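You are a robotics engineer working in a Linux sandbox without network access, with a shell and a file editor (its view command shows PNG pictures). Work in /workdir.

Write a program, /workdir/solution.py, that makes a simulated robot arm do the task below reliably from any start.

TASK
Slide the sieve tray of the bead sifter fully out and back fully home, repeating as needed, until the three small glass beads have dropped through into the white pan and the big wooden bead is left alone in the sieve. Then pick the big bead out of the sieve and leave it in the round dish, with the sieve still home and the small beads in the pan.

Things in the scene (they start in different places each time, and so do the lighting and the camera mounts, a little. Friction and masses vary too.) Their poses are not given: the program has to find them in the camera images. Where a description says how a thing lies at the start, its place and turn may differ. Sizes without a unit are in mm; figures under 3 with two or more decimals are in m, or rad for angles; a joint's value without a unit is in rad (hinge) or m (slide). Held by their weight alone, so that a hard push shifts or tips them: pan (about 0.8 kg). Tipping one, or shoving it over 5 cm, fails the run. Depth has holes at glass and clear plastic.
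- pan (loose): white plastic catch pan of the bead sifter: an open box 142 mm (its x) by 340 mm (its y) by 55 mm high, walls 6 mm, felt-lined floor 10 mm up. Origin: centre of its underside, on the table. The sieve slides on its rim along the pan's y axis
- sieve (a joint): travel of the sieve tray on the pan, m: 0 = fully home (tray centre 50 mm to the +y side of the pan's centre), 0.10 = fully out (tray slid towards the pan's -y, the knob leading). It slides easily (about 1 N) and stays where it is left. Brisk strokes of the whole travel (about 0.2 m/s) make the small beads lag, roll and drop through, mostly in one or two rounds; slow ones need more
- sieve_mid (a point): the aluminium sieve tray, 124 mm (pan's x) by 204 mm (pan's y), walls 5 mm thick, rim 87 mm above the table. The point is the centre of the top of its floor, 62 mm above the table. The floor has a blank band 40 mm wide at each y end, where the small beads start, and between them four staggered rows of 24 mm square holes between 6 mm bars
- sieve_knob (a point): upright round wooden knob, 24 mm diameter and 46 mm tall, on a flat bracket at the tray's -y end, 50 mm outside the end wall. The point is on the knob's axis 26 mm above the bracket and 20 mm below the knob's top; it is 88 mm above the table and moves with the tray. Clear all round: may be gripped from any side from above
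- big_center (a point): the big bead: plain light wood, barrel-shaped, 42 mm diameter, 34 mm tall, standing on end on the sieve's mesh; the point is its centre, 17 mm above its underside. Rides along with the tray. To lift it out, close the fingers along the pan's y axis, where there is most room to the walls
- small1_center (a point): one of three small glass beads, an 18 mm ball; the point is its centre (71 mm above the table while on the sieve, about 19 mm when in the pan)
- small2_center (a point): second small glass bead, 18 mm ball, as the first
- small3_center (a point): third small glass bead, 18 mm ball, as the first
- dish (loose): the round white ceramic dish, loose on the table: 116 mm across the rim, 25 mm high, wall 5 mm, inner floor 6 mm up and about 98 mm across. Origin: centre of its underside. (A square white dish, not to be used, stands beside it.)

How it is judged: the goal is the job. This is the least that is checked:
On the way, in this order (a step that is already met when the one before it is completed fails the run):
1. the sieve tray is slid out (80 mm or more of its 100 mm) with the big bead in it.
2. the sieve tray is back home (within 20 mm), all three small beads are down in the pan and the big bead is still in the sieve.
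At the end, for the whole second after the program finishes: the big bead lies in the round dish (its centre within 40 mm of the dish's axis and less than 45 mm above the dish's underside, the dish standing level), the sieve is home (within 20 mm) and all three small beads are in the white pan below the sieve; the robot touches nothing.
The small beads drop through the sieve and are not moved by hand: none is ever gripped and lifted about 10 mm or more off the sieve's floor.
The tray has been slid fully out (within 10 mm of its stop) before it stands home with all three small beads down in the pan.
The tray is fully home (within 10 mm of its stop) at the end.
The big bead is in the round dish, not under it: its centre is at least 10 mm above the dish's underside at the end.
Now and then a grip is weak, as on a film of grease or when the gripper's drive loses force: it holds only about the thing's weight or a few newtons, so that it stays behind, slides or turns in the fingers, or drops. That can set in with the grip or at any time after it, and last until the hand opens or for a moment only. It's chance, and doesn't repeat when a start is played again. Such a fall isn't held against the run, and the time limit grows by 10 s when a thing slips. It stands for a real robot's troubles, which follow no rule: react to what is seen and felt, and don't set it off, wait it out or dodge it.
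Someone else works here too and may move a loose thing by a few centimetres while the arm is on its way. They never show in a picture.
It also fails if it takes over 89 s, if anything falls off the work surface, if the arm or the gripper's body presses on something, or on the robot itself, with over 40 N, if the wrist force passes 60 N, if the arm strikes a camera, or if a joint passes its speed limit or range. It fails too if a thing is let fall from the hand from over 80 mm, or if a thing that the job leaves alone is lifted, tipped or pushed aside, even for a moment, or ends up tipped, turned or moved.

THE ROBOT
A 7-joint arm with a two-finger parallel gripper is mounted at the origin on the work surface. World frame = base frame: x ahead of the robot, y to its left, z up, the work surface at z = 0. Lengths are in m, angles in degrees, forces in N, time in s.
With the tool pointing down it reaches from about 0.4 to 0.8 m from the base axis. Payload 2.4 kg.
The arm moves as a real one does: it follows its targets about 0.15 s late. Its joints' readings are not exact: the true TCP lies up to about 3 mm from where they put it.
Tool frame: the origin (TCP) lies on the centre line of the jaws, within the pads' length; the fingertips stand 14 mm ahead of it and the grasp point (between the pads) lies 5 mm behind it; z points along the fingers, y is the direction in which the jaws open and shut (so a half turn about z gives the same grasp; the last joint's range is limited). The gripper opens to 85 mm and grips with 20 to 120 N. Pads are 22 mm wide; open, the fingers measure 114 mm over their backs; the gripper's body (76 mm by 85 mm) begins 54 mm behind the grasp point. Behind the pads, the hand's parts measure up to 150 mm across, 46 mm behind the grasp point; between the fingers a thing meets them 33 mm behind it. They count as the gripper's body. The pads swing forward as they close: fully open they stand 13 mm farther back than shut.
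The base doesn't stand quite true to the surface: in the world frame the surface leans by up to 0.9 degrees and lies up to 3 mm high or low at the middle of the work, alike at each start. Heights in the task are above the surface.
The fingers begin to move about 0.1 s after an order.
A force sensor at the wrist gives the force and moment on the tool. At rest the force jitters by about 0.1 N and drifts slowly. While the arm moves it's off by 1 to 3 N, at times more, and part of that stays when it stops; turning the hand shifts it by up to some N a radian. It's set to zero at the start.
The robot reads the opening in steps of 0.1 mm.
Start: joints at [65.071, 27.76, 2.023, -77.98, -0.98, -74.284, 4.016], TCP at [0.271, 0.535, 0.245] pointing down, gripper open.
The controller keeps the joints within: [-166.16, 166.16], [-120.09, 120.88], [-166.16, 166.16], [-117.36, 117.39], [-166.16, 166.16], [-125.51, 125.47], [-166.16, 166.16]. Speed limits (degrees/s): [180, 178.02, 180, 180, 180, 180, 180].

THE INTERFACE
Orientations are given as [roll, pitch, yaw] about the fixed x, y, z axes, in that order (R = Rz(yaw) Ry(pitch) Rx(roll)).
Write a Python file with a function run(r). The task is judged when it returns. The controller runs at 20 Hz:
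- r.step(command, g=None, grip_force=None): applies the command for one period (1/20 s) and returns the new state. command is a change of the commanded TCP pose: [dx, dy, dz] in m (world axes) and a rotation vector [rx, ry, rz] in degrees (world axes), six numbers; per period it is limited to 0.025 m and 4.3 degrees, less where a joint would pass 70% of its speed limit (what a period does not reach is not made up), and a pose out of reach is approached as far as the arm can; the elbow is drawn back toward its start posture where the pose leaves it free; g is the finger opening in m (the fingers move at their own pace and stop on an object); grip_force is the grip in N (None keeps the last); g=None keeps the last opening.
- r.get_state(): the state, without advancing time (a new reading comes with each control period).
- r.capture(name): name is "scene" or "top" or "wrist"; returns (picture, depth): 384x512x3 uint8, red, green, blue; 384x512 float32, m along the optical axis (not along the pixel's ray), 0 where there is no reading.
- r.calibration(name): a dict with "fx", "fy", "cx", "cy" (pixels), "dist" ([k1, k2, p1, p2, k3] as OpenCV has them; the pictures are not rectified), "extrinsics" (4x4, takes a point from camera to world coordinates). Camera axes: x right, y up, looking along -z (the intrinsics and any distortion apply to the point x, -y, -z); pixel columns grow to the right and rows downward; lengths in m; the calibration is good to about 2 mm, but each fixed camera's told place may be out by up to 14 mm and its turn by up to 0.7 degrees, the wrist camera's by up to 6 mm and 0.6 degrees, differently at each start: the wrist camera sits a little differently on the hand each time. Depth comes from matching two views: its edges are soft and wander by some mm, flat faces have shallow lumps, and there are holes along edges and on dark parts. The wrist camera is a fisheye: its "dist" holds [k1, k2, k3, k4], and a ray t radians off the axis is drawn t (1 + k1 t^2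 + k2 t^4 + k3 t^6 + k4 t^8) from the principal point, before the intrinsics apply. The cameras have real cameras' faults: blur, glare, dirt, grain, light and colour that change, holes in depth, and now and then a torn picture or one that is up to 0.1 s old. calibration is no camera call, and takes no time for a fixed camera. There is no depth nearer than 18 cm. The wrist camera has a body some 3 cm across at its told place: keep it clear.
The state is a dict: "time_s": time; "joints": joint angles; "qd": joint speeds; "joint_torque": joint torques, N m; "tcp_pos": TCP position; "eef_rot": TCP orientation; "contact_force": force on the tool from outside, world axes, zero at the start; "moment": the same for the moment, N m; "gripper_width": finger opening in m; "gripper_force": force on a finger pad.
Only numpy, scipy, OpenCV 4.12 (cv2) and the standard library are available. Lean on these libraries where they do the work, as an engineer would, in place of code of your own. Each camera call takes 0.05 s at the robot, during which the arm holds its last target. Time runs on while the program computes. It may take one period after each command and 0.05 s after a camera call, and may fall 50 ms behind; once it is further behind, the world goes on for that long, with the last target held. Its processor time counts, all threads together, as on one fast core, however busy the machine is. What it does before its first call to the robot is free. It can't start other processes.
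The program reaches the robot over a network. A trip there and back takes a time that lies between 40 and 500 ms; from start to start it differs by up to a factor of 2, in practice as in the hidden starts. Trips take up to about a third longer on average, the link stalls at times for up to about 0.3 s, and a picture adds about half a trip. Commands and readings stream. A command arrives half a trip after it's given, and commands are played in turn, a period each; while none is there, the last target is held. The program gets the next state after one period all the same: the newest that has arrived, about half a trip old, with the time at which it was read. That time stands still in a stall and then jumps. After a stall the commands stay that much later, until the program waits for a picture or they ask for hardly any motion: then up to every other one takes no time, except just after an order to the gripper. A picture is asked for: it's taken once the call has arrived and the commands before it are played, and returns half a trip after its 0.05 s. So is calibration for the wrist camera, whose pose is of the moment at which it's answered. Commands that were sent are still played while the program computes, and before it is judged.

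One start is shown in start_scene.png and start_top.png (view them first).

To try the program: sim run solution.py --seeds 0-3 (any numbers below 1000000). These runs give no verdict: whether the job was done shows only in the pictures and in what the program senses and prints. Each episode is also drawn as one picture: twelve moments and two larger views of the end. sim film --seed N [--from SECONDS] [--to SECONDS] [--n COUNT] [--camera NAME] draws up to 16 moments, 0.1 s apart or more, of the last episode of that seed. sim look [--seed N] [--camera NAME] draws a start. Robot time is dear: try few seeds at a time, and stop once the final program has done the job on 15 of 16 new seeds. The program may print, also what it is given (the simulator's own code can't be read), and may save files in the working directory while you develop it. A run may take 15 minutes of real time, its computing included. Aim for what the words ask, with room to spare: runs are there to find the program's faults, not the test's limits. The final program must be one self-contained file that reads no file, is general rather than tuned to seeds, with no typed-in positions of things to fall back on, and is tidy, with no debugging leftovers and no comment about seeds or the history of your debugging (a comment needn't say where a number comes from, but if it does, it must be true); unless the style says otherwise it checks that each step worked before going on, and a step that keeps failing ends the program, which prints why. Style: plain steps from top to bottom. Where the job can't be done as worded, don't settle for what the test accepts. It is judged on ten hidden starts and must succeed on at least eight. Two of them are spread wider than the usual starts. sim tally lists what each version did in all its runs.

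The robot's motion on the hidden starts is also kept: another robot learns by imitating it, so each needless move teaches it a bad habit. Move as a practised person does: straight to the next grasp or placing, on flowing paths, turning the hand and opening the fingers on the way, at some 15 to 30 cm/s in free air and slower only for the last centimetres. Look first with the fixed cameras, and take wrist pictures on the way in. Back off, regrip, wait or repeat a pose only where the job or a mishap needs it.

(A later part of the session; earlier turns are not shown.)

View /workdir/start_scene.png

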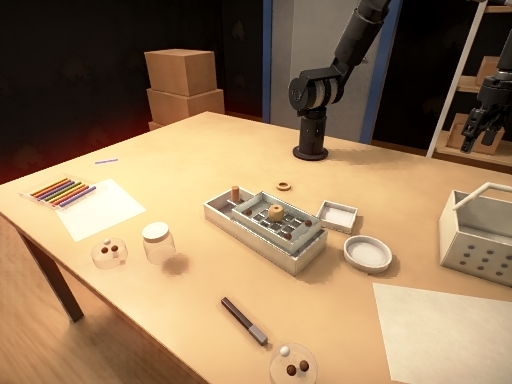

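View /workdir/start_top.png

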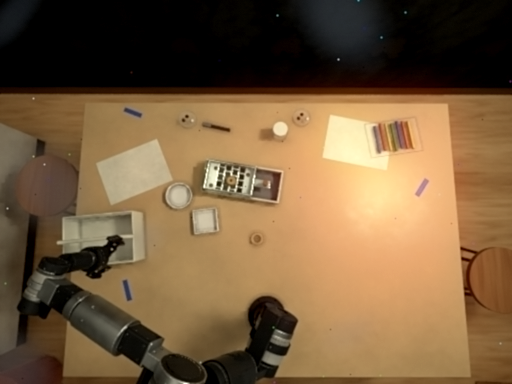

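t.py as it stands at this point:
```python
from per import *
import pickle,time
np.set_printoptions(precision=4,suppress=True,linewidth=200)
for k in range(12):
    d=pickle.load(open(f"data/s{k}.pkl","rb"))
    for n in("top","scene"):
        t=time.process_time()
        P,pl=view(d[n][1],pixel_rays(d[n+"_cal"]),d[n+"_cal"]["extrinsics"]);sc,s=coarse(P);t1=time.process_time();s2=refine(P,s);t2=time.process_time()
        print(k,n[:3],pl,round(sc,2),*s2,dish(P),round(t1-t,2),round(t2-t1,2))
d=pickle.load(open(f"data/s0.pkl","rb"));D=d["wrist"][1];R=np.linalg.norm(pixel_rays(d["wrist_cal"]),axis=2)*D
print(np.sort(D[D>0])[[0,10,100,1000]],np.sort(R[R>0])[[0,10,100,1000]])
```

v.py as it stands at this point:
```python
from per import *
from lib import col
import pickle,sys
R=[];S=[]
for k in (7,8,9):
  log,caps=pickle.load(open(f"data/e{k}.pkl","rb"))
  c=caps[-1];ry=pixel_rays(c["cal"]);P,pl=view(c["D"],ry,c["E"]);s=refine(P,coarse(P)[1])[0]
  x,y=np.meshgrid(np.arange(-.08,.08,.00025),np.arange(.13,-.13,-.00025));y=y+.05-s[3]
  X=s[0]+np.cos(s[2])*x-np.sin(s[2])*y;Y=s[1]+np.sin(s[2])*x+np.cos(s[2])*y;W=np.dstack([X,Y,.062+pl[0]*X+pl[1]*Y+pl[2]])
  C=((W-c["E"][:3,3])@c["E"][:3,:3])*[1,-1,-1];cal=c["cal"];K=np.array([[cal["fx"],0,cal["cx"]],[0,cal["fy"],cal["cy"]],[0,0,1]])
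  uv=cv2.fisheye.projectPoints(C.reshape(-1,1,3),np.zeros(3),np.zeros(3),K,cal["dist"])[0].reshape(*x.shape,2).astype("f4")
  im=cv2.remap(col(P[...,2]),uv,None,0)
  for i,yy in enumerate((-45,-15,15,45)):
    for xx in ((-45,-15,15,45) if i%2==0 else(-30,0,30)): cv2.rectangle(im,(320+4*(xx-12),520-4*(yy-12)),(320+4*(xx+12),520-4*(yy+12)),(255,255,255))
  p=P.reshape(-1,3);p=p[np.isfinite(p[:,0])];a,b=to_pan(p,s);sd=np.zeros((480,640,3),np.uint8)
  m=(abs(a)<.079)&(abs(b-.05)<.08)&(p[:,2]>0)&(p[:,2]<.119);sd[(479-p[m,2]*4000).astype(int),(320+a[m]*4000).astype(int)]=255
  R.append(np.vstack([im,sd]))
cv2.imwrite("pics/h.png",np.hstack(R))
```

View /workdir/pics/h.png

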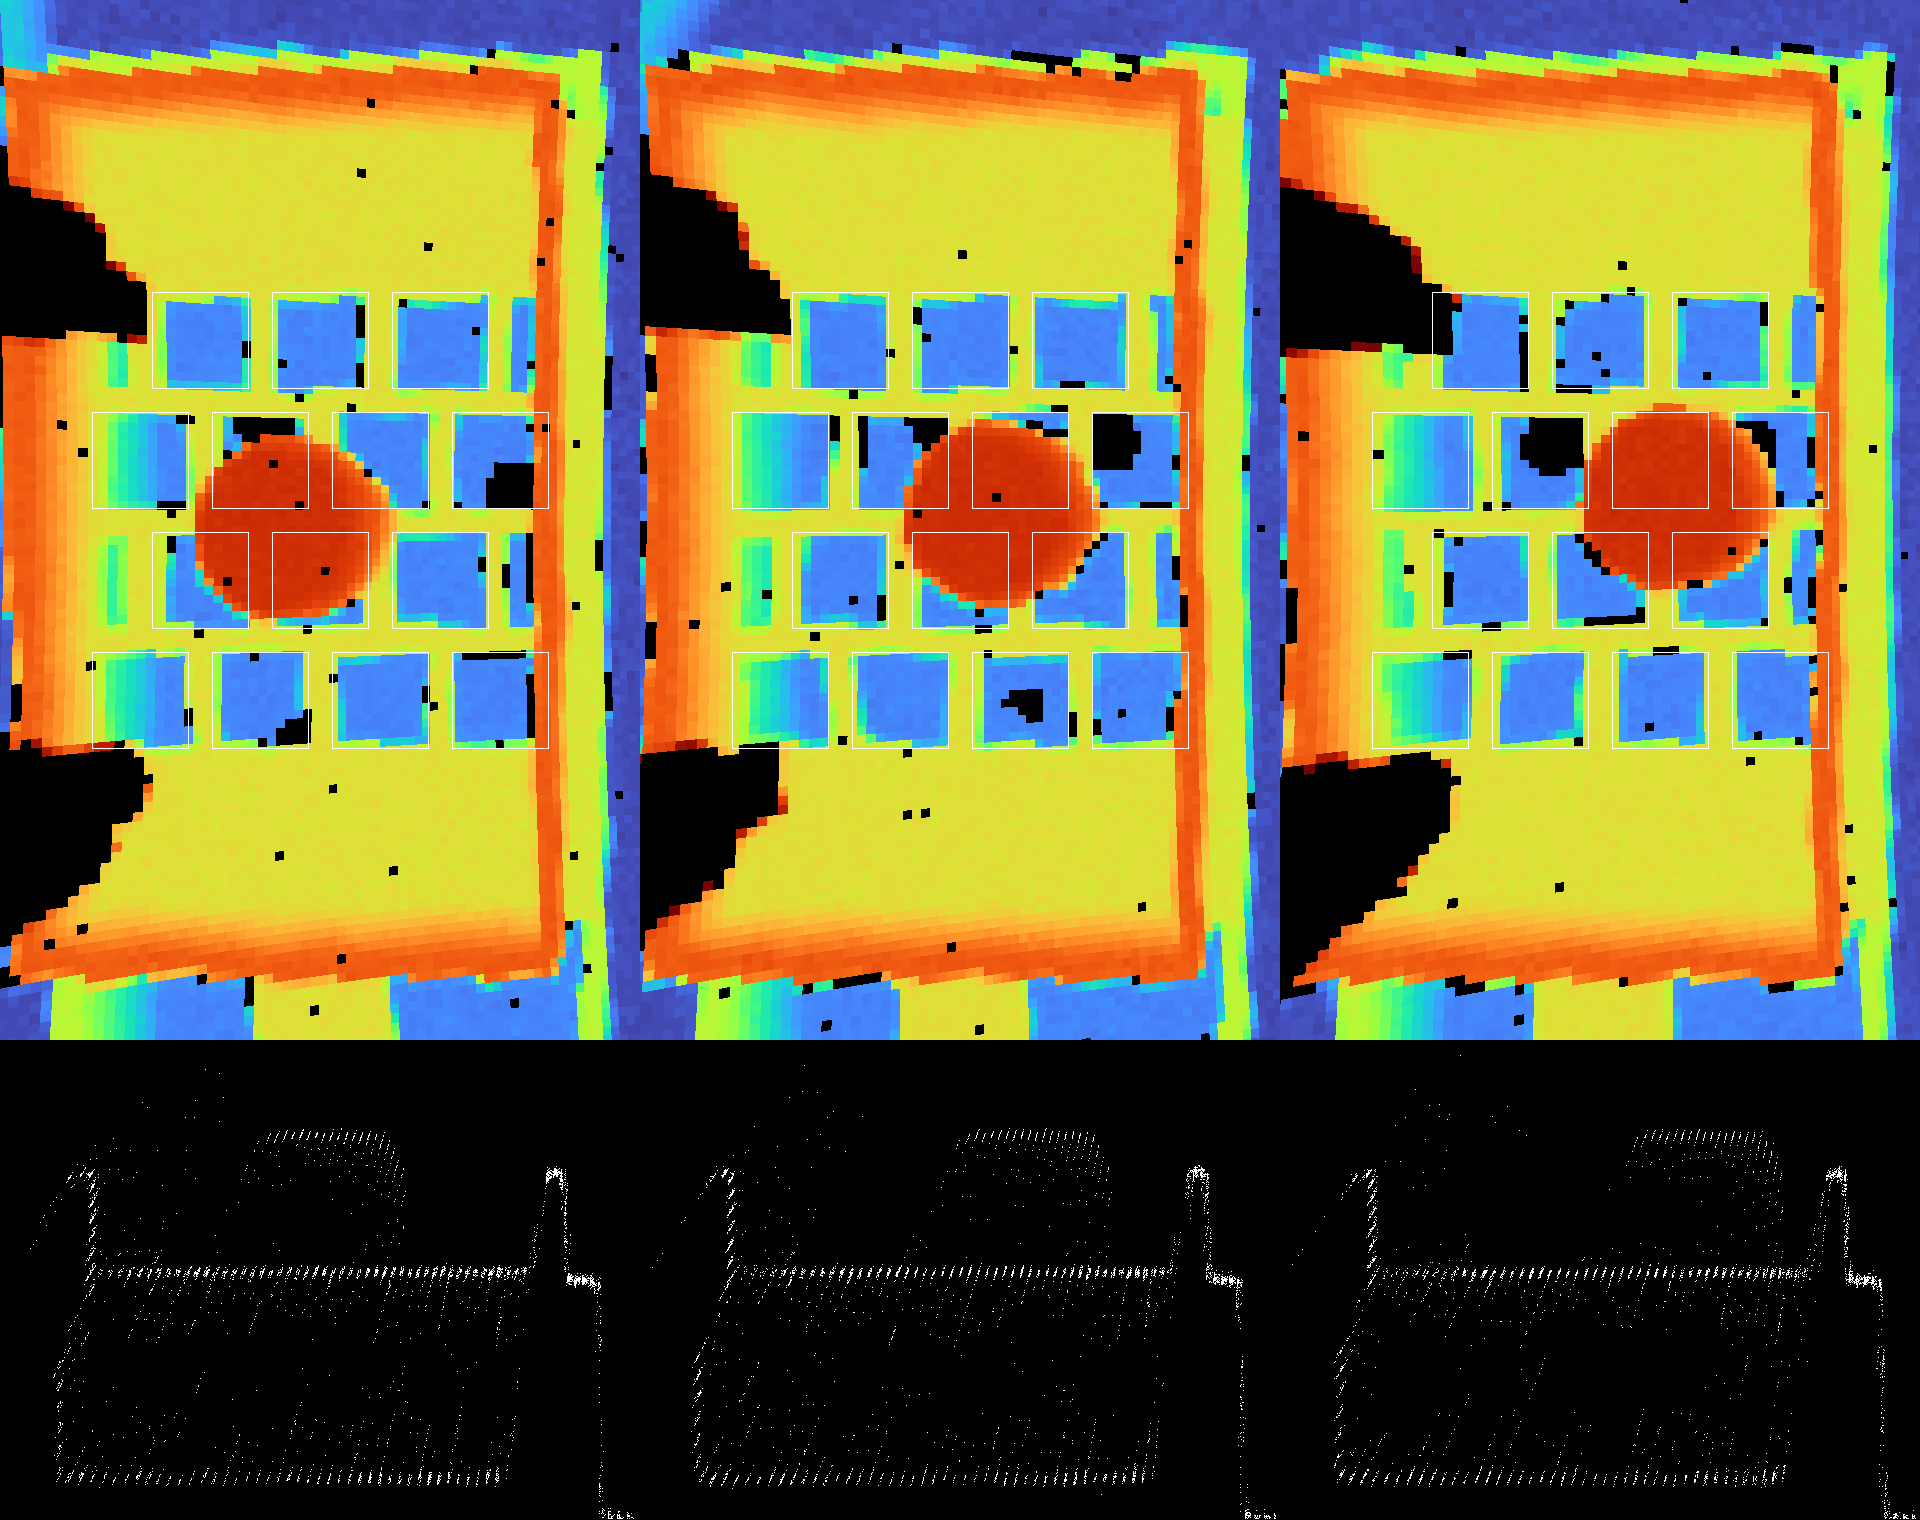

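```bash
cd /workdir; cat > solution.py <<'E'
"""Sift the small beads into the pan, then put the big bead in the round dish.

Everything is found in depth pictures, by fitting the things' known shapes; the glass beads
show as round holes in the depth. Lengths are in m and angles in rad. A "height" is measured
from the table top as seen in the same picture. The job itself is run(), at the bottom.
"""
from collections import namedtuple

import cv2
import numpy as np
from scipy.interpolate import BSpline
from scipy.optimize import least_squares
from scipy.spatial.transform import Rotation

# The things. Pairs are half sizes along the pan's x and y.
PAN_HALF, PAN_WALL, PAN_FLOOR, PAN_RIM = (0.071, 0.170), 0.006, 0.010, 0.055
TRAY_HALF, TRAY_WALL, TRAY_FLOOR, TRAY_RIM = (0.062, 0.102), 0.005, 0.062, 0.087
TRAY_HOME_Y, TRAVEL = 0.050, 0.100
MESH_HALF, MESH_PITCH, MESH_HOLE = 0.057, 0.030, 0.024
KNOB_Y, KNOB_RADIUS, KNOB_TOP = -0.152, 0.012, 0.108
SMALL_RADIUS, BIG_RADIUS, BIG_HEIGHT = 0.009, 0.021, 0.034
DISH_RADIUS, DISH_FLOOR, DISH_RIM = 0.0555, 0.006, 0.025

# The hand.
PERIOD = 0.05
SPEED, TURN_SPEED = 0.27, 1.2
GRIP_FORCE = 20
KNOB_OPENING, BEAD_OPENING = 0.050, 0.066
KNOB_GRIP_HEIGHT = 0.092
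BEAD_GRIP_DEPTH = 0.016     # of the TCP below the bead's top
LOOK_HEIGHT = 0.168         # keeps the whole sifter beyond the wrist camera's blind range
LOOK_SETBACK = 0.028        # keeps the fingers from hiding what lies below the hand
DISH_LOOK_HEIGHT = 0.100

# Height maps cover the table within the arm's reach.
MAP_LOW, MAP_HIGH, CELL = np.array([0.10, -0.70]), np.array([0.95, 0.70]), 0.005

Sifter = namedtuple("Sifter", "x y yaw travel")
Bead = namedtuple("Bead", "xy top bottom")


class Failure(Exception):
    """A step kept failing."""


# ---------------------------------------------------------------- the arm

def turn(yaw):
    return np.array([[np.cos(yaw), -np.sin(yaw)], [np.sin(yaw), np.cos(yaw)]])


def tcp_pose(state):
    pose = np.eye(4)
    pose[:3, :3] = Rotation.from_euler("xyz", state["eef_rot"], degrees=True).as_matrix()
    pose[:3, 3] = state["tcp_pos"]
    return pose


class Arm:
    """Streams smooth paths with the tool pointing down, and keeps the commanded pose."""

    def __init__(self, r):
        self.r = r
        self.state = r.get_state()
        self.pos = np.array(self.state["tcp_pos"])
        self.rot = Rotation.from_euler("xyz", self.state["eef_rot"], degrees=True)
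        self.yaw = np.radians(self.state["eef_rot"][2])
        self.opening = None
        self.widths = []

    @property
    def width(self):
        return self.r.get_state()["gripper_width"]

    def step(self, pos, rot):
        command = np.r_[pos - self.pos, (rot * self.rot.inv()).as_rotvec(degrees=True)]
        self.state = self.r.step(command, self.opening, GRIP_FORCE)
        self.pos, self.rot = pos, rot
        self.widths.append(self.state["gripper_width"])

    def hold(self, seconds):
        for _ in range(round(seconds / PERIOD)):
            self.step(self.pos, self.rot)

    def move(self, points, yaw=None, accel=0.8, brake=0.5, abort=None):
        """Go to the last point, rounding the others as corners. False if abort() cut it short."""
        corners = np.vstack([self.pos, *points])
        degree = min(2, len(corners) - 1)
        knots = np.r_[[0] * degree, np.linspace(0, 1, len(corners) - degree + 1), [1] * degree]
        path = BSpline(knots, corners, degree)(0.5 - 0.5 * np.cos(np.linspace(0, np.pi, 300)))
        pieces = np.linalg.norm(np.diff(path, axis=0), axis=1) + 1e-9
        along = np.r_[0, np.cumsum(pieces)]
        speed = np.minimum(SPEED, np.sqrt(2 * np.minimum(accel * along, brake * (along[-1] - along))))
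        times = np.r_[0, np.cumsum(2 * pieces / (speed[1:] + speed[:-1]))]

        self.yaw = self.yaw if yaw is None else yaw
        first = self.rot
        swing = (Rotation.from_euler("xyz", [np.pi, 0, self.yaw]) * first.inv()).as_rotvec()
        duration = max(times[-1], 1.5 * np.linalg.norm(swing) / TURN_SPEED)
        for u in np.linspace(0, 1, int(np.ceil(duration / PERIOD)) + 1)[1:]:
            pos = np.array([np.interp(u * times[-1], times, axis) for axis in path.T])
            self.step(pos, Rotation.from_rotvec(swing * u * u * (3 - 2 * u)) * first)
            if abort and abort():
                return False
        return True

    def grip(self):
        """Close the fingers and return the width at which they stop."""
        self.opening = 0.0
        for _ in range(round(2.0 / PERIOD)):
            self.hold(PERIOD)
            if self.state["gripper_force"] > 0.6 * GRIP_FORCE or self.width < 0.012:
                break
        return self.width

    def release(self, opening):
        self.opening = opening
        self.hold(0.2)


# ---------------------------------------------------------------- the cameras

def on_map(points):
    return points[np.all((points[:, :2] > MAP_LOW) & (points[:, :2] < MAP_HIGH - 1e-4), axis=1)]


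def cell_centre(row, column):
    return MAP_LOW + (np.array([row, column]) + 0.5) * CELL


def patch(half):
    """The xy offsets of the cells in a square around a cell."""
    line = np.arange(-round(half / CELL), round(half / CELL) + 1) * CELL
    return np.dstack(np.meshgrid(line, line, indexing="ij"))


def height_map(points):
    """The highest point in each cell, with small gaps filled; -1 where nothing is seen."""
    heights = np.full(np.round((MAP_HIGH - MAP_LOW) / CELL).astype(int), -1, np.float32)
    rows, columns = ((points[:, :2] - MAP_LOW) / CELL).astype(int).T
    np.maximum.at(heights, (rows, columns), np.maximum(points[:, 2], 0).astype(np.float32))
    return np.where(heights < 0, cv2.morphologyEx(heights, cv2.MORPH_CLOSE, np.ones((3, 3))), heights)


def correlate(image, kernel):
    return cv2.filter2D(np.float32(image), -1, np.float32(kernel), borderType=cv2.BORDER_CONSTANT)


class Camera:
    def __init__(self, arm, name):
        self.arm, self.name, self.on_hand = arm, name, name == "wrist"
        cal = arm.r.calibration(name)
        self.matrix = np.array([[cal["fx"], 0, cal["cx"]], [0, cal["fy"], cal["cy"]], [0, 0, 1]])
        self.dist = np.array(cal["dist"], float)
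        self.mount = np.array(cal["extrinsics"]) @ np.diag([1, -1, -1, 1])  # OpenCV's camera axes
        if self.on_hand:
            self.mount = np.linalg.inv(tcp_pose(arm.r.get_state())) @ self.mount
        self.lens = cv2.fisheye if self.on_hand else cv2
        pixels = np.dstack(np.meshgrid(np.arange(512.0), np.arange(384.0))).reshape(-1, 1, 2)
        flat = self.lens.undistortPoints(pixels, self.matrix, self.dist).reshape(384, 512, 2)
        self.usable = np.linalg.norm(flat, axis=2) < np.tan(np.radians(72))
        self.rays = np.dstack([flat, np.ones((384, 512))])

    def look(self):
        if self.on_hand:
            self.arm.hold(0.2)  # the arm trails its commands
        for _ in range(3):
            depth = self.arm.r.capture(self.name)[1]
            if np.mean(depth[self.usable] > 0) > 0.15:
                pose = tcp_pose(self.arm.r.get_state()) @ self.mount if self.on_hand else self.mount
                return View(self, pose, depth)
        raise Failure(f"the {self.name} camera gives no depth")


class View:
    """A depth picture and its points, as world x, world y and height above the table."""

    def __init__(self, camera, pose, depth):
        self.camera, self.pose, self.depth = camera, pose, depth
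        seen = camera.usable & (depth > 0)
        self.points = on_map((camera.rays[seen] * depth[seen, None]) @ pose[:3, :3].T + pose[:3, 3])
        low = self.points[abs(self.points[:, 2]) < 0.04][::7]
        terms = np.c_[low[:, :2], np.ones(len(low))]
        self.table = np.array([0, 0, np.median(low[:, 2])])
        for tolerance in (0.015, 0.008, 0.005, 0.004):
            flat = abs(terms @ self.table - low[:, 2]) < tolerance
            self.table = np.linalg.lstsq(terms[flat], low[flat, 2], rcond=None)[0]
        self.points[:, 2] -= self.points[:, :2] @ self.table[:2] + self.table[2]

    def world(self, xy, height):
        """The world point, or points, at a height above the table."""
        z = xy @ self.table[:2] + self.table[2] + height
        return np.concatenate([xy, z[..., None]], axis=-1)

    def near(self, xy, radius):
        return self.points[np.linalg.norm(self.points[:, :2] - xy, axis=1) < radius]

    def depths(self, points):
        """For world points: their own depth, and the depth measured in their direction."""
        local = (points - self.pose[:3, 3]) @ self.pose[:3, :3]
        pixels = self.camera.lens.projectPoints(
            local.reshape(-1, 1, 3), np.zeros(3), np.zeros(3), self.camera.matrix, self.camera.dist)[0]
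        columns, rows = np.clip(np.round(pixels[:, 0]), 0, [511, 383]).astype(int).T
        return local[..., 2], self.depth[rows, columns].reshape(points.shape[:-1])


# ---------------------------------------------------------------- the sifter

def tray_point(sifter, offset=(0, 0)):
    """World xy of a point given from the tray's centre."""
    local = np.add(offset, [0, TRAY_HOME_Y - sifter.travel])
    return local @ turn(sifter.yaw).T + sifter[:2]


def knob_point(sifter):
    return tray_point(sifter, (0, KNOB_Y))


def hand_yaw(sifter):
    """The jaws along the pan's y axis, the wrist camera on the side away from the base."""
    return (sifter.yaw + np.pi / 2) % np.pi - np.pi / 2


def outlines(sifter, xy):
    """Signed distances, seen from above, to the outlines of the pan, the tray and the knob."""
    x, y = np.moveaxis((xy - sifter[:2]) @ turn(sifter.yaw), -1, 0)
    tray_y = y - TRAY_HOME_Y + sifter.travel
    return (np.maximum(abs(x) - PAN_HALF[0], abs(y) - PAN_HALF[1]),
            np.maximum(abs(x) - TRAY_HALF[0], abs(tray_y) - TRAY_HALF[1]),
            np.hypot(x, tray_y - KNOB_Y) - KNOB_RADIUS)


def sifter_parts(sifter, xy):
    """The sifter as upright prisms: (signed distance from above, bottom, top) for each."""
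    pan, tray, knob = outlines(sifter, xy)
    return [(pan, 0, PAN_FLOOR),
            (abs(pan + PAN_WALL / 2) - PAN_WALL / 2, 0, PAN_RIM),
            (tray, PAN_RIM, TRAY_FLOOR),
            (abs(tray + TRAY_WALL / 2) - TRAY_WALL / 2, PAN_RIM, TRAY_RIM),
            (knob, TRAY_FLOOR, KNOB_TOP)]


def sifter_distance(sifter, points):
    distances = []
    for side, bottom, top in sifter_parts(sifter, points[:, :2]):
        up = np.maximum(bottom - points[:, 2], points[:, 2] - top)
        distances.append(np.hypot(side.clip(0), up.clip(0)) + np.maximum(side, up).clip(max=0))
    return np.min(distances, axis=0)


def find_sifter(view, last=None):
    """Match the sifter's shape to the height map, then fit it to the points. None if not seen."""
    heights = height_map(view.points[view.points[:, 2] < KNOB_TOP + 0.01]).clip(0)
    yaws = np.radians(np.arange(-180, 180, 8)) if last is None else last.yaw + np.radians(np.arange(-18, 19, 6))
    travels = [0.0] if last is None else np.linspace(0, TRAVEL, 5)
    cells, matches = patch(0.19), []
    for yaw in yaws:
        for travel in travels:
            parts = sifter_parts(Sifter(0, 0, yaw, travel), cells)
            shape = np.float32(np.max([(side < CELL / 2) * top for side, _, top in parts], axis=0))
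            scores = cv2.matchTemplate(heights, cv2.blur(shape, (3, 3)), cv2.TM_CCOEFF_NORMED)
            _, score, _, (column, row) = cv2.minMaxLoc(scores)
            matches.append((score, *(cell_centre(row, column) - cells[0, 0]), yaw, travel))
    score, *pose = max(matches)
    if score < 0.55:
        return None

    sifter = Sifter(*pose)
    raised = view.points[(view.points[:, 2] > 0.025) & (view.points[:, 2] < KNOB_TOP + 0.006)]
    for margin, softness in ((0.020, 0.005), (0.008, 0.002)):
        points = raised[outlines(sifter, raised[:, :2])[0] < margin]
        points = points[::1 + len(points) // 2500]
        fit = least_squares(lambda change: sifter_distance(Sifter(*(sifter + change)), points), np.zeros(4),
                            loss="soft_l1", f_scale=softness / 2, x_scale=[0.005, 0.005, 0.04, 0.005],
                            ftol=1e-5, max_nfev=30)
        sifter = Sifter(*(sifter + fit.x))
    return sifter if np.mean(abs(fit.fun) < 0.005) > 0.55 else None


def glass_cover(view, sifter, with_mesh):
    """How fully a hole in the depth covers the likeliest resting place of a small bead, 0 to 1.

    Beads in the pan show only within the mesh's holes; one on the sieve covers a bar or a band.
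    """
    reach = np.array(TRAY_HALF) - TRAY_WALL - SMALL_RADIUS
    x, y = np.meshgrid(np.linspace(-reach[0], reach[0], 49), np.linspace(-reach[1], reach[1], 89))
    solid = abs(y) > MESH_HALF
    if with_mesh:
        row = np.floor(y / MESH_PITCH)
        from_hole = np.maximum(abs((x + row * MESH_PITCH / 2) % MESH_PITCH - MESH_PITCH / 2),
                               abs(y % MESH_PITCH - MESH_PITCH / 2))
        solid |= from_hole > MESH_HOLE / 2 - 0.0015
    centres = view.world(tray_point(sifter, np.c_[x[solid], y[solid]]), TRAY_FLOOR + SMALL_RADIUS)

    across = np.linalg.svd((centres.mean(axis=0) - view.pose[:3, 3])[None])[2][1:]
    disc = np.array([[share * np.cos(angle), share * np.sin(angle)] for share, count in ((0.35, 6), (0.75, 12))
                     for angle in np.linspace(0, 2 * np.pi, count, endpoint=False)])
    own, measured = view.depths(centres[:, None] + SMALL_RADIUS * disc @ across)
    holes = np.sum(measured == 0, axis=1)
    seen_through = np.sum(measured > own - SMALL_RADIUS, axis=1)
    return np.max(holes / np.maximum(holes + seen_through, len(disc) / 2))


def small_bead_on_sieve(view, sifter):
    """Only the wrist camera resolves the mesh's bars; the others check the blank bands."""
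    return glass_cover(view, sifter, with_mesh=view.camera.on_hand) > 0.85


# ---------------------------------------------------------------- the dish and the big bead

def fit_rim(view, xy):
    """The centre of the round rim near xy; None if what stands there is not round."""
    for band in (0.014, 0.010):
        points = view.near(xy, DISH_RADIUS + band)
        rim = points[(abs(points[:, 2] - DISH_RIM + 0.004) < 0.008)
                     & (np.linalg.norm(points[:, :2] - xy, axis=1) > DISH_RADIUS - band), :2]
        if len(rim) < 25:
            return None
        fit = least_squares(lambda centre: np.linalg.norm(rim - centre, axis=1) - DISH_RADIUS, xy,
                            loss="soft_l1", f_scale=0.002)
        xy = fit.x
    return xy if np.median(abs(fit.fun)) < 0.0035 else None


def find_dish(view, last=None):
    """World xy of the round dish, which may be partly hidden. None if not seen."""
    heights = height_map(view.points[view.points[:, 2] < KNOB_TOP])
    seen, heights = heights >= 0, heights.clip(0, 0.04)
    radius = np.linalg.norm(patch(0.07), axis=2)
    window, rim = radius < 0.068, np.exp(-((radius - DISH_RADIUS) / 0.007) ** 2)
    shape = np.maximum(DISH_RIM * rim, DISH_FLOOR * (radius < DISH_RADIUS)) * window
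    scores = 2 * correlate(heights, shape) / (correlate(heights ** 2, window) + correlate(seen, shape ** 2) + 1e-4)
    scores[correlate(seen, rim / rim.sum()) < 0.3] = 0
    if last is not None:
        centres = MAP_LOW + (np.dstack(np.indices(scores.shape)) + 0.5) * CELL
        scores[np.linalg.norm(centres - last, axis=2) > 0.10] = 0
    _, score, _, (column, row) = cv2.minMaxLoc(scores)
    return fit_rim(view, cell_centre(row, column)) if score > 0.75 else None


def find_big_bead(view, sifter):
    """A free-standing lump of the bead's size, on end or on its side. None if not seen."""
    points = view.points[(view.points[:, 2] > DISH_RIM + 0.004) & (view.points[:, 2] < KNOB_TOP + 0.01)]
    pan, tray, _ = outlines(sifter, points[:, :2])
    rise = points[:, 2] - np.select([tray < 0, pan < 0], [TRAY_FLOOR, PAN_FLOOR], 0)
    loose = (rise > 0.022) & (sifter_distance(sifter, points) > 0.007)
    right_height = points[loose & (rise < 0.055)]
    radius = np.linalg.norm(patch(0.04), axis=2)
    core, ring = radius < 0.016, (radius > 0.029) & (radius < 0.041)
    scores = (correlate(height_map(right_height) > 0, core / core.sum())
              - correlate(height_map(points[loose]) > 0, ring / ring.sum()))
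    _, score, _, (column, row) = cv2.minMaxLoc(scores)
    if score < 0.65:
        return None

    lump = right_height[np.linalg.norm(right_height[:, :2] - cell_centre(row, column), axis=1) < 0.028]
    top = np.percentile(lump[:, 2], 85)
    xy = lump[abs(lump[:, 2] - top) < 0.004, :2].mean(axis=0)
    around = view.near(xy, 0.045)[:, 2]
    floor = around[(around < top - BIG_HEIGHT + 0.004) & (around > top - 2 * BIG_RADIUS - 0.004)]
    return Bead(xy, top, np.median(floor) if len(floor) > 20 else top - 2 * BIG_RADIUS)


def plan_grasp(view, bead, best_yaw):
    """The yaw and opening that leave the hand most room, as near best_yaw as may be."""
    points = view.near(bead.xy, 0.10)
    points = points[(np.linalg.norm(points[:, :2] - bead.xy, axis=1) > BIG_RADIUS + 0.008)
                    & (points[:, 2] < KNOB_TOP + 0.004)]
    above_tcp = points[:, 2] - (bead.top - BEAD_GRIP_DEPTH)
    plans = []
    for yaw in best_yaw + np.radians(np.arange(-90, 91, 15)):
        x, y = abs((points[:, :2] - bead.xy) @ turn(yaw)).T
        body = np.maximum(x - 0.038, y - 0.075)[above_tcp > 0.045]
        for opening in (BEAD_OPENING, 0.056):
            fingers = np.maximum(x - 0.011, y - opening / 2 - 0.015)[above_tcp > -0.008]
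            gaps = np.sort(np.r_[body, fingers, np.full(13, 0.008)])
            room = gaps[12]  # a few stray points are no obstacle
            merit = room - 0.002 * abs(yaw - best_yaw) - 0.2 * (BEAD_OPENING - opening)
            plans.append((merit, room, yaw, opening))
    _, room, yaw, opening = max(plans)
    if room < -0.003:
        raise Failure("the big bead lies where the fingers have no room")
    return yaw, opening


# ---------------------------------------------------------------- the steps

def lookout(view, xy, yaw, height=LOOK_HEIGHT):
    """Where the TCP goes for the wrist camera to see xy clear of the fingers."""
    return view.world(xy - turn(yaw) @ [LOOK_SETBACK, 0], height)


def look_for(what, find, cameras, last=None):
    """Try the cameras in turn; returns the first view that shows the thing, and the thing."""
    for camera in cameras:
        view = camera.look()
        found = find(view, last)
        if found is not None:
            return view, found
    raise Failure(f"can't find {what}")


def grip_knob(arm, wrist, view, sifter):
    """Come in above the knob, place it with the wrist camera and grip it along the slide."""
    for _ in range(4):
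        above = view.world(knob_point(sifter), LOOK_HEIGHT)
        if arm.pos[2] > above[2]:
            corner = np.r_[0.3 * arm.pos[:2] + 0.7 * above[:2], arm.pos[2]]
        else:
            corner = np.r_[arm.pos[:2], above[2] + 0.01]
        arm.opening = KNOB_OPENING
        arm.move([corner, above], hand_yaw(sifter))
        view, sifter = look_for("the sifter", find_sifter, [wrist] * 3, sifter)
        knob = knob_point(sifter)
        if np.linalg.norm(knob - above[:2]) > 0.08:
            continue
        arm.move([view.world(knob, 0.155), view.world(knob, 0.115), view.world(knob, KNOB_GRIP_HEIGHT)],
                 hand_yaw(sifter))
        if abs(arm.grip() - 2 * KNOB_RADIUS) < 0.005:
            return view, sifter
        arm.release(KNOB_OPENING)
    raise Failure("can't grip the knob")


def slide(arm, view, sifter, travel):
    target = view.world(knob_point(sifter._replace(travel=travel)), KNOB_GRIP_HEIGHT)
    arm.move([target], accel=1.5, brake=1.5)


def shake(arm, scene, view, sifter):
    """Stroke out and home until the sieve looks clear. False if the knob did not stay gripped."""
    for _ in range(4):
        arm.widths.clear()
        slide(arm, view, sifter, TRAVEL)
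        slide(arm, view, sifter, 0.0)
        arm.hold(0.3)  # the beads roll on for a moment
        glance = scene.look()
        if np.max(abs(np.r_[arm.widths, arm.width] - 2 * KNOB_RADIUS)) > 0.007:
            return False
        seen = find_sifter(glance, sifter)
        if seen is None or not small_bead_on_sieve(glance, seen):
            break
    return True


def sift(arm, wrist, scene, view, sifter):
    """Shake until the view from above shows the tray home and no small bead on it."""
    stroked = False
    for _ in range(4):
        view, sifter = grip_knob(arm, wrist, view, sifter)
        stroked |= shake(arm, scene, view, sifter)
        arm.release(KNOB_OPENING)
        over_tray = lookout(view, tray_point(sifter._replace(travel=0.0)), arm.yaw)
        arm.move([view.world(arm.pos[:2], 0.11), view.world(arm.pos[:2], LOOK_HEIGHT), over_tray])
        view, sifter = look_for("the sifter", find_sifter, [wrist] * 3, sifter)
        if not stroked:
            trouble = "the knob slips in the fingers"
        elif small_bead_on_sieve(view, sifter):
            trouble = "a small bead is still on the sieve"
        elif sifter.travel > 0.006:
            trouble = "the tray is not home"
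        else:
            return view, sifter
        print(f"Not sifted yet: {trouble}")
    raise Failure(trouble)


def pick_bead(arm, view, sifter, bead):
    yaw, opening = plan_grasp(view, bead, hand_yaw(sifter))
    arm.opening = opening
    arm.move([view.world(bead.xy, LOOK_HEIGHT - 0.015), view.world(bead.xy, bead.top + 0.01),
              view.world(bead.xy, bead.top - BEAD_GRIP_DEPTH)], yaw)
    return BIG_HEIGHT - 0.005 < arm.grip() < opening - 0.003


def place_bead(arm, wrist, scene, view, sifter, bead, dish):
    """Carry the bead over and set it down, stopping if it is lost. Returns where the dish is."""
    def lost():
        return arm.width < BIG_HEIGHT - 0.008

    hover = view.world(dish, DISH_LOOK_HEIGHT)
    arc = [view.world(bead.xy, 0.10), view.world(bead.xy, 0.15), view.world(dish, 0.15), hover]
    if not arm.move(arc, hand_yaw(sifter), abort=lost):
        return dish
    for _ in range(3):
        close_view, dish = look_for("the round dish", find_dish, [wrist, scene] * 2, dish)
        if lost():
            return dish
        if close_view.camera.on_hand:
            height = DISH_FLOOR + (bead.top - bead.bottom) - BEAD_GRIP_DEPTH + 0.001
            arm.move([close_view.world(dish, DISH_LOOK_HEIGHT - 0.015), close_view.world(dish, height + 0.02),
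                      close_view.world(dish, height)], brake=0.25, abort=lost)
            arm.hold(0.1)
            return dish
        arm.move([view.world(dish, DISH_LOOK_HEIGHT)])
    raise Failure("can't see the round dish from above")


def search_bead(arm, cameras, view, sifter):
    """Find a dropped bead, go above it and see that it lies still."""
    wrist, last = cameras[0], None
    for _ in range(6):
        for camera in cameras:
            seen = view if camera is wrist else camera.look()
            bead = find_big_bead(seen, find_sifter(seen, sifter) or sifter)
            if bead is not None:
                break
        if bead is None:
            arm.move([lookout(view, arm.pos[:2], arm.yaw, LOOK_HEIGHT + 0.06)])
        elif not 0.33 < np.linalg.norm(bead.xy) < 0.83:
            raise Failure("the big bead has rolled out of reach")
        elif camera is not wrist or np.linalg.norm(bead.xy - arm.pos[:2]) > 0.07:
            arm.move([lookout(view, bead.xy, hand_yaw(sifter))], hand_yaw(sifter))
        elif bead.top - bead.bottom < BIG_HEIGHT + 0.003:
            return view, bead  # standing on end, it can't roll
        elif last is not None and np.linalg.norm(bead.xy - last.xy) < 0.004:
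            return view, bead
        view, last = wrist.look(), bead
    raise Failure("can't find the big bead at rest")


def in_dish(view, bead, dish):
    centre = fit_rim(view, dish)
    if centre is None:
        centre = find_dish(view, dish)
    return centre is not None and np.linalg.norm(bead.xy - centre) < 0.036 and bead.top < 0.056


def move_big_bead(arm, cameras, view, sifter, dish):
    """Pick the bead from wherever it lies until it is seen in the dish."""
    wrist, scene, _ = cameras
    view, bead = search_bead(arm, cameras, view, sifter)
    for _ in range(5):
        seen = find_dish(view, dish)
        dish = dish if seen is None else seen
        if pick_bead(arm, view, sifter, bead):
            dish = place_bead(arm, wrist, scene, view, sifter, bead, dish)
        placed = arm.width > BIG_HEIGHT - 0.008 and np.linalg.norm(arm.pos[:2] - dish) < 0.005
        arm.release(max(arm.width, 2 * BIG_RADIUS) + 0.011)
        arm.move([view.world(arm.pos[:2], 0.115 if placed else LOOK_HEIGHT)])
        view, bead = search_bead(arm, cameras, wrist.look(), sifter)
        if in_dish(view, bead, dish):
            return view
        print("The big bead is not in the dish yet")
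    raise Failure("the big bead keeps slipping away")


def see_tray_home(arm, wrist, scene, view, sifter):
    """Check that taking the bead has left the tray home, and slide it back if not."""
    for _ in range(2):
        travel = look_for("the sifter", find_sifter, [scene] * 3, sifter)[1].travel
        if travel < 0.008:
            return
        view, sifter = grip_knob(arm, wrist, view, sifter._replace(travel=travel))
        slide(arm, view, sifter, 0.0)
        arm.hold(0.1)
        arm.release(KNOB_OPENING)
        arm.move([view.world(arm.pos[:2], LOOK_HEIGHT)])
        if look_for("the sifter", find_sifter, [wrist] * 3, sifter)[1].travel < 0.006:
            return
    raise Failure("the tray does not stay home")


def run(r):
    arm = Arm(r)
    cameras = wrist, scene, top = [Camera(arm, name) for name in ("wrist", "scene", "top")]
    try:
        # 1. Find the sifter and the round dish with the fixed cameras.
        view, sifter = look_for("the sifter", find_sifter, [top, scene] * 2)
        dish = find_dish(view)
        if dish is None:
            dish = look_for("the round dish", find_dish, [scene, top] * 2)[1]

        # 2. Slide the tray out and home until the small beads are through.
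        view, sifter = sift(arm, wrist, scene, view, sifter)

        # 3. Take the big bead to the round dish.
        view = move_big_bead(arm, cameras, view, sifter, dish)

        # 4. See that the tray is still home.
        see_tray_home(arm, wrist, scene, view, sifter)
        print("Done: the sieve is clear and home, and the big bead is in the round dish")
    except Failure as why:
        print(f"Stopped: {why}")
E
cat > off.py <<'E'
import solution as S, numpy as np, pickle, time, cv2
np.set_printoptions(precision=4,suppress=True,linewidth=200)
class R:
    def __init__(s,cal): s.cal=cal; s.r=s
    def calibration(s,n): return s.cal
    def get_state(s): return dict(eef_rot=[0,0,0],tcp_pos=[0,0,0])
C={}
def mk(n,cal,D,E):
    if n not in C: C[n]=S.Camera(R(cal),n)
    return S.View(C[n],E@np.diag([1,-1,-1,1]),D)
mm=cv2.minMaxLoc; last=[]
def spy(a):
    r=mm(a); b=a.copy(); cv2.circle(b,r[3],8,0,-1); last.append((round(r[1],2),round(mm(b)[1],2))); return r
cv2.minMaxLoc=spy
def rep(tag,v,s0=None):
    t=time.process_time();last.clear();s=S.find_sifter(v,s0);t1=time.process_time();a=max(last)[0]
    d=S.find_dish(v);ds=last[-1]
    if s is None: print(tag,"no sifter",a,d,ds);return
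    b=S.find_big_bead(v,s);bs=last[-1];t2=time.process_time();g=S.glass_cover(v,s,v.camera.on_hand)
    print(tag,a,np.array(s),"dish",d,ds,"bead",b and np.r_[(b.xy-S.tray_point(s))@S.turn(s.yaw),b.top,b.bottom],bs,"glass %.2f"%g,"t %.2f %.2f %.2f"%(t1-t,t2-t1,time.process_time()-t2))
    return s
if __name__=="__main__":
  for k in range(12):
    d=pickle.load(open(f"data/s{k}.pkl","rb"));s=None
    for n in("top","scene"): s=rep(f"{k} {n[:3]}",mk(n,d[n+"_cal"],d[n][1],d[n+"_cal"]["extrinsics"]),s)
  for k in(7,8,9):
    s=None
    for c in pickle.load(open(f"data/e{k}.pkl","rb"))[1]:
        if c["n"]=="scene" or c["tag"] in("above","over") and c["n"]=="wrist": s=rep(f"{k} {c['tag']} {c['n'][:3]}",mk(c["n"],c["cal"],c["D"],c["E"]),s)
E
python3 off.py
```

```text
0 top 0.86 [ 0.5228 -0.0574 -0.2972  0.0075] dish None (0.83, 0.82) bead [0.0098 0.0029 0.0957 0.0551] (0.86, 0.77) glass 1.00 t 0.24 0.10 0.04
0 sce 0.81 [ 0.509  -0.0591 -0.2888  0.0082] dish [0.577  0.4136] (0.93, 0.84) bead [0.0149 0.0049 0.097  0.0575] (0.99, 0.67) glass 1.00 t 0.19 0.11 0.03
1 top 0.78 [ 0.6006  0.1191 -2.8603  0.0086] dish [0.5818 0.3044] (0.84, 0.82) bead [0.0112 0.0024 0.0962 0.0552] (0.97, 0.7) glass 1.00 t 0.21 0.10 0.02
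1 sce 0.79 [ 0.6193  0.1022 -2.8695  0.0127] dish [0.6013 0.2834] (0.92, 0.84) bead [0.0054 0.0033 0.0946 0.057 ] (1.0, 0.77) glass 1.00 t 0.19 0.11 0.03
2 top 0.87 [ 0.5732  0.0044 -0.2283  0.0049] dish None (0.82, 0.81) bead [-0.0016 -0.0004  0.0967  0.0547] (0.92, 0.84) glass 1.00 t 0.21 0.10 0.02
2 sce 0.82 [ 0.5575  0.0094 -0.244   0.0065] dish [0.4669 0.2718] (0.9, 0.84) bead [0.0009 0.0066 0.0945 0.0575] (0.97, 0.61) glass 1.00 t 0.19 0.11 0.03
3 top 0.84 [ 0.5716 -0.0163  0.0505  0.    ] dish None (0.83, 0.83) bead [0.0092 0.0041 0.0957 0.0537] (0.89, 0.76) glass 1.00 t 0.19 0.10 0.02
3 sce 0.76 [0.5673 0.0717 0.0489 0.073 ] dish [0.5011 0.3996] (0.92, 0.84) bead [0.0171 0.0028 0.0973 0.0585] (0.99, 0.95) glass 1.00 t 0.22 0.11 0.03
4 top 0.78 [ 0.6297 -0.1266 -0.2461  0.0058] dish None (0.83, 0.82) bead [ 0.0251 -0.0013  0.0968  0.0606] (0.95, 0.67) glass 1.00 t 0.26 0.09 0.02
4 sce 0.74 [ 0.6204 -0.1964 -0.2748  0.0133] dish [0.5667 0.2165] (0.91, 0.86) bead [0.0235 0.0815 0.0968 0.0584] (0.97, 0.75) glass 0.67 t 0.21 0.11 0.03
5 top 0.85 [ 0.5027 -0.0657 -0.1331 -0.0007] dish [0.6156 0.2937] (0.85, 0.82) bead [0.0205 0.0042 0.0966 0.0553] (0.95, 0.84) glass 1.00 t 0.23 0.10 0.03
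5 sce 0.8 [ 0.5121 -0.069  -0.1232 -0.0006] dish [0.6226 0.2907] (0.92, 0.85) bead [0.0255 0.0046 0.0963 0.059 ] (0.97, 0.46) glass 1.00 t 0.18 0.11 0.03
6 top 0.86 [ 0.4453  0.0094 -0.0703  0.0078] dish None (0.84, 0.83) bead [0.0135 0.0084 0.0965 0.0581] (1.0, 0.78) glass 1.00 t 0.22 0.08 0.03
6 sce 0.76 [ 0.4575  0.0845 -0.0599  0.0764] dish [0.6873 0.2094] (0.92, 0.83) bead [0.0222 0.0092 0.0984 0.0619] (1.0, 0.86) glass 1.00 t 0.19 0.11 0.03
7 top 0.86 [ 0.5594  0.0695 -0.1483  0.002 ] dish [0.6039 0.3816] (0.86, 0.83) bead [-0.0006 -0.0024  0.0967  0.0538] (0.97, 0.74) glass 1.00 t 0.21 0.08 0.03
7 sce 0.84 [ 0.5511  0.0783 -0.1741  0.003 ] dish [0.6004 0.3879] (0.93, 0.85) bead [0.0057 0.0044 0.0953 0.0573] (1.0, 0.71) glass 1.00 t 0.19 0.11 0.03
8 top 0.84 [0.5947 0.1083 0.1711 0.0074] dish None (0.82, 0.82) bead [0.0151 0.0018 0.0966 0.0556] (1.0, 0.85) glass 1.00 t 0.26 0.10 0.02
8 sce 0.8 [0.6023 0.1146 0.1687 0.009 ] dish [0.5545 0.3955] (0.9, 0.86) bead [0.0221 0.0064 0.0965 0.061 ] (0.99, 0.65) glass 1.00 t 0.19 0.11 0.03
9 top 0.87 [ 0.6521 -0.1763  0.1737  0.0063] dish [0.5016 0.2958] (0.84, 0.81) bead [0.0257 0.0096 0.0981 0.0598] (0.97, 0.67) glass 1.00 t 0.22 0.08 0.03
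9 sce 0.8 [ 0.6333 -0.1744  0.166   0.0079] dish [0.4788 0.2959] (0.88, 0.85) bead [0.0299 0.0101 0.0959 0.0593] (0.96, 0.64) glass 1.00 t 0.16 0.11 0.02
10 top 0.88 [ 0.5371 -0.17   -0.2163  0.0056] dish [0.5783 0.3567] (0.83, 0.82) bead [0.0124 0.0082 0.0954 0.0568] (0.92, 0.74) glass 1.00 t 0.21 0.09 0.02
10 sce 0.79 [ 0.556  -0.0831 -0.2075  0.0783] dish [0.581  0.3666] (0.92, 0.85) bead [0.0219 0.0049 0.095  0.0583] (0.96, 0.71) glass 1.00 t 0.26 0.11 0.02
11 top 0.86 [ 0.5053  0.0412 -0.2766  0.0008] dish None (0.84, 0.83) bead [-0.0216 -0.0009  0.0967  0.0585] (0.84, 0.72) glass 1.00 t 0.22 0.09 0.03
11 sce 0.87 [ 0.5183  0.0342 -0.2769  0.0008] dish [0.5542 0.3655] (0.91, 0.86) bead [-0.0141  0.0058  0.0943  0.0562] (0.99, 0.59) glass 1.00 t 0.16 0.11 0.02
7 start sce 0.82 [ 0.551   0.0791 -0.1721  0.0037] dish [0.6005 0.3876] (0.93, 0.84) bead [0.006  0.0034 0.0946 0.0574] (1.0, 0.63) glass 1.00 t 0.21 0.11 0.03
7 above wri 0.85 [ 0.5593  0.0724 -0.1643  0.0027] dish [0.6033 0.3791] (0.92, 0.85) bead [ 0.0013 -0.0043  0.0962  0.061 ] (1.0, 0.86) glass 1.00 t 0.07 0.05 0.02
7 r0 sce 0.82 [ 0.551   0.0803 -0.1653 -0.    ] dish [0.6006 0.388 ] (0.93, 0.84) bead [0.006  0.0035 0.095  0.058 ] (1.0, 0.5) glass 0.73 t 0.19 0.11 0.03
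7 r1 sce 0.82 [ 0.5514  0.0804 -0.1662  0.0005] dish [0.6003 0.3876] (0.93, 0.85) bead [0.005  0.0029 0.0946 0.0577] (1.0, 0.57) glass 0.44 t 0.19 0.11 0.02
7 r2 sce 0.84 [ 0.5513  0.0812 -0.1672  0.0002] dish [0.6003 0.3882] (0.93, 0.85) bead [0.0054 0.0028 0.0948 0.0581] (1.0, 0.41) glass 0.90 t 0.19 0.11 0.02
7 over sce 0.85 [ 0.5513  0.0806 -0.1687  0.0007] dish [0.6004 0.388 ] (0.93, 0.84) bead [0.0054 0.0028 0.0946 0.0569] (1.0, 0.41) glass 0.56 t 0.18 0.11 0.02
7 over wri 0.86 [ 0.5606  0.0748 -0.1597  0.0003] dish [0.6052 0.3794] (0.93, 0.77) bead [ 0.0023 -0.0008  0.0961  0.0611] (1.0, 0.64) glass 1.00 t 0.13 0.04 0.01
8 start sce 0.8 [0.6024 0.1131 0.1684 0.0083] dish [0.5547 0.3957] (0.92, 0.86) bead [0.0222 0.0068 0.0968 0.06  ] (0.99, 0.51) glass 1.00 t 0.24 0.11 0.02
8 above wri 0.83 [0.5915 0.1162 0.164  0.0084] dish [0.5434 0.396 ] (0.91, 0.84) bead [0.0178 0.0001 0.0963 0.0611] (1.0, 0.98) glass 1.00 t 0.08 0.05 0.01
8 r0 sce 0.83 [0.6018 0.1152 0.1733 0.0002] dish [0.5546 0.3956] (0.91, 0.86) bead [0.0212 0.0061 0.0967 0.0607] (0.99, 0.52) glass 0.60 t 0.18 0.11 0.02
8 r1 sce 0.83 [ 0.6019  0.1151  0.1704 -0.0001] dish [0.5544 0.3964] (0.92, 0.86) bead [0.0211 0.0064 0.0958 0.0603] (0.98, 0.52) glass 0.31 t 0.16 0.11 0.02
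8 r2 sce 0.83 [ 0.6017  0.1149  0.1716 -0.0013] dish [0.5545 0.396 ] (0.91, 0.86) bead [0.0203 0.0052 0.096  0.0607] (0.96, 0.54) glass 0.33 t 0.17 0.11 0.02
8 over sce 0.83 [ 0.6022  0.1151  0.1733 -0.0003] dish [0.5544 0.3958] (0.91, 0.87) bead [0.0208 0.0053 0.0967 0.06  ] (1.0, 0.65) glass 0.28 t 0.18 0.10 0.03
8 over wri 0.86 [ 0.5902  0.1177  0.1683 -0.0005] dish [0.5429 0.3969] (0.94, 0.85) bead [0.0179 0.0023 0.0964 0.0615] (1.0, 0.78) glass 1.00 t 0.11 0.05 0.01
9 start sce 0.76 [ 0.6331 -0.1738  0.1671  0.0083] dish [0.4785 0.296 ] (0.9, 0.84) bead [0.0294 0.0105 0.0962 0.0595] (0.96, 0.41) glass 1.00 t 0.22 0.10 0.03
9 above wri 0.83 [ 0.6412 -0.1824  0.1645  0.0081] dish [0.4887 0.2855] (0.88, 0.83) bead [0.0264 0.0042 0.0961 0.0606] (1.0, 0.87) glass 1.00 t 0.09 0.04 0.01
9 r0 sce 0.78 [ 0.6325 -0.1711  0.1665  0.0006] dish [0.4788 0.2958] (0.9, 0.85) bead [0.031  0.0112 0.0956 0.0591] (0.99, 0.72) glass 0.33 t 0.16 0.11 0.02
9 r1 sce 0.79 [ 0.6323 -0.1707  0.1687  0.0001] dish [0.478 0.296] (0.89, 0.85) bead [0.0301 0.0103 0.0966 0.0598] (0.96, 0.74) glass 0.64 t 0.17 0.11 0.02
9 r2 sce 0.79 [ 0.6326 -0.171   0.1683  0.0007] dish [0.4786 0.2963] (0.89, 0.84) bead [0.0292 0.0115 0.0956 0.0591] (1.0, 0.55) glass 0.67 t 0.17 0.11 0.02
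9 over sce 0.81 [ 0.6319 -0.1704  0.1668  0.0019] dish [0.4782 0.2964] (0.89, 0.86) bead [0.0305 0.012  0.0964 0.0586] (0.95, 0.73) glass 0.44 t 0.17 0.11 0.02
9 over wri 0.84 [ 0.6397 -0.1785  0.1647  0.0004] dish [0.4879 0.2856] (0.89, 0.84) bead [0.0264 0.0063 0.0962 0.0609] (1.0, 0.75) glass 1.00 t 0.11 0.04 0.01
```

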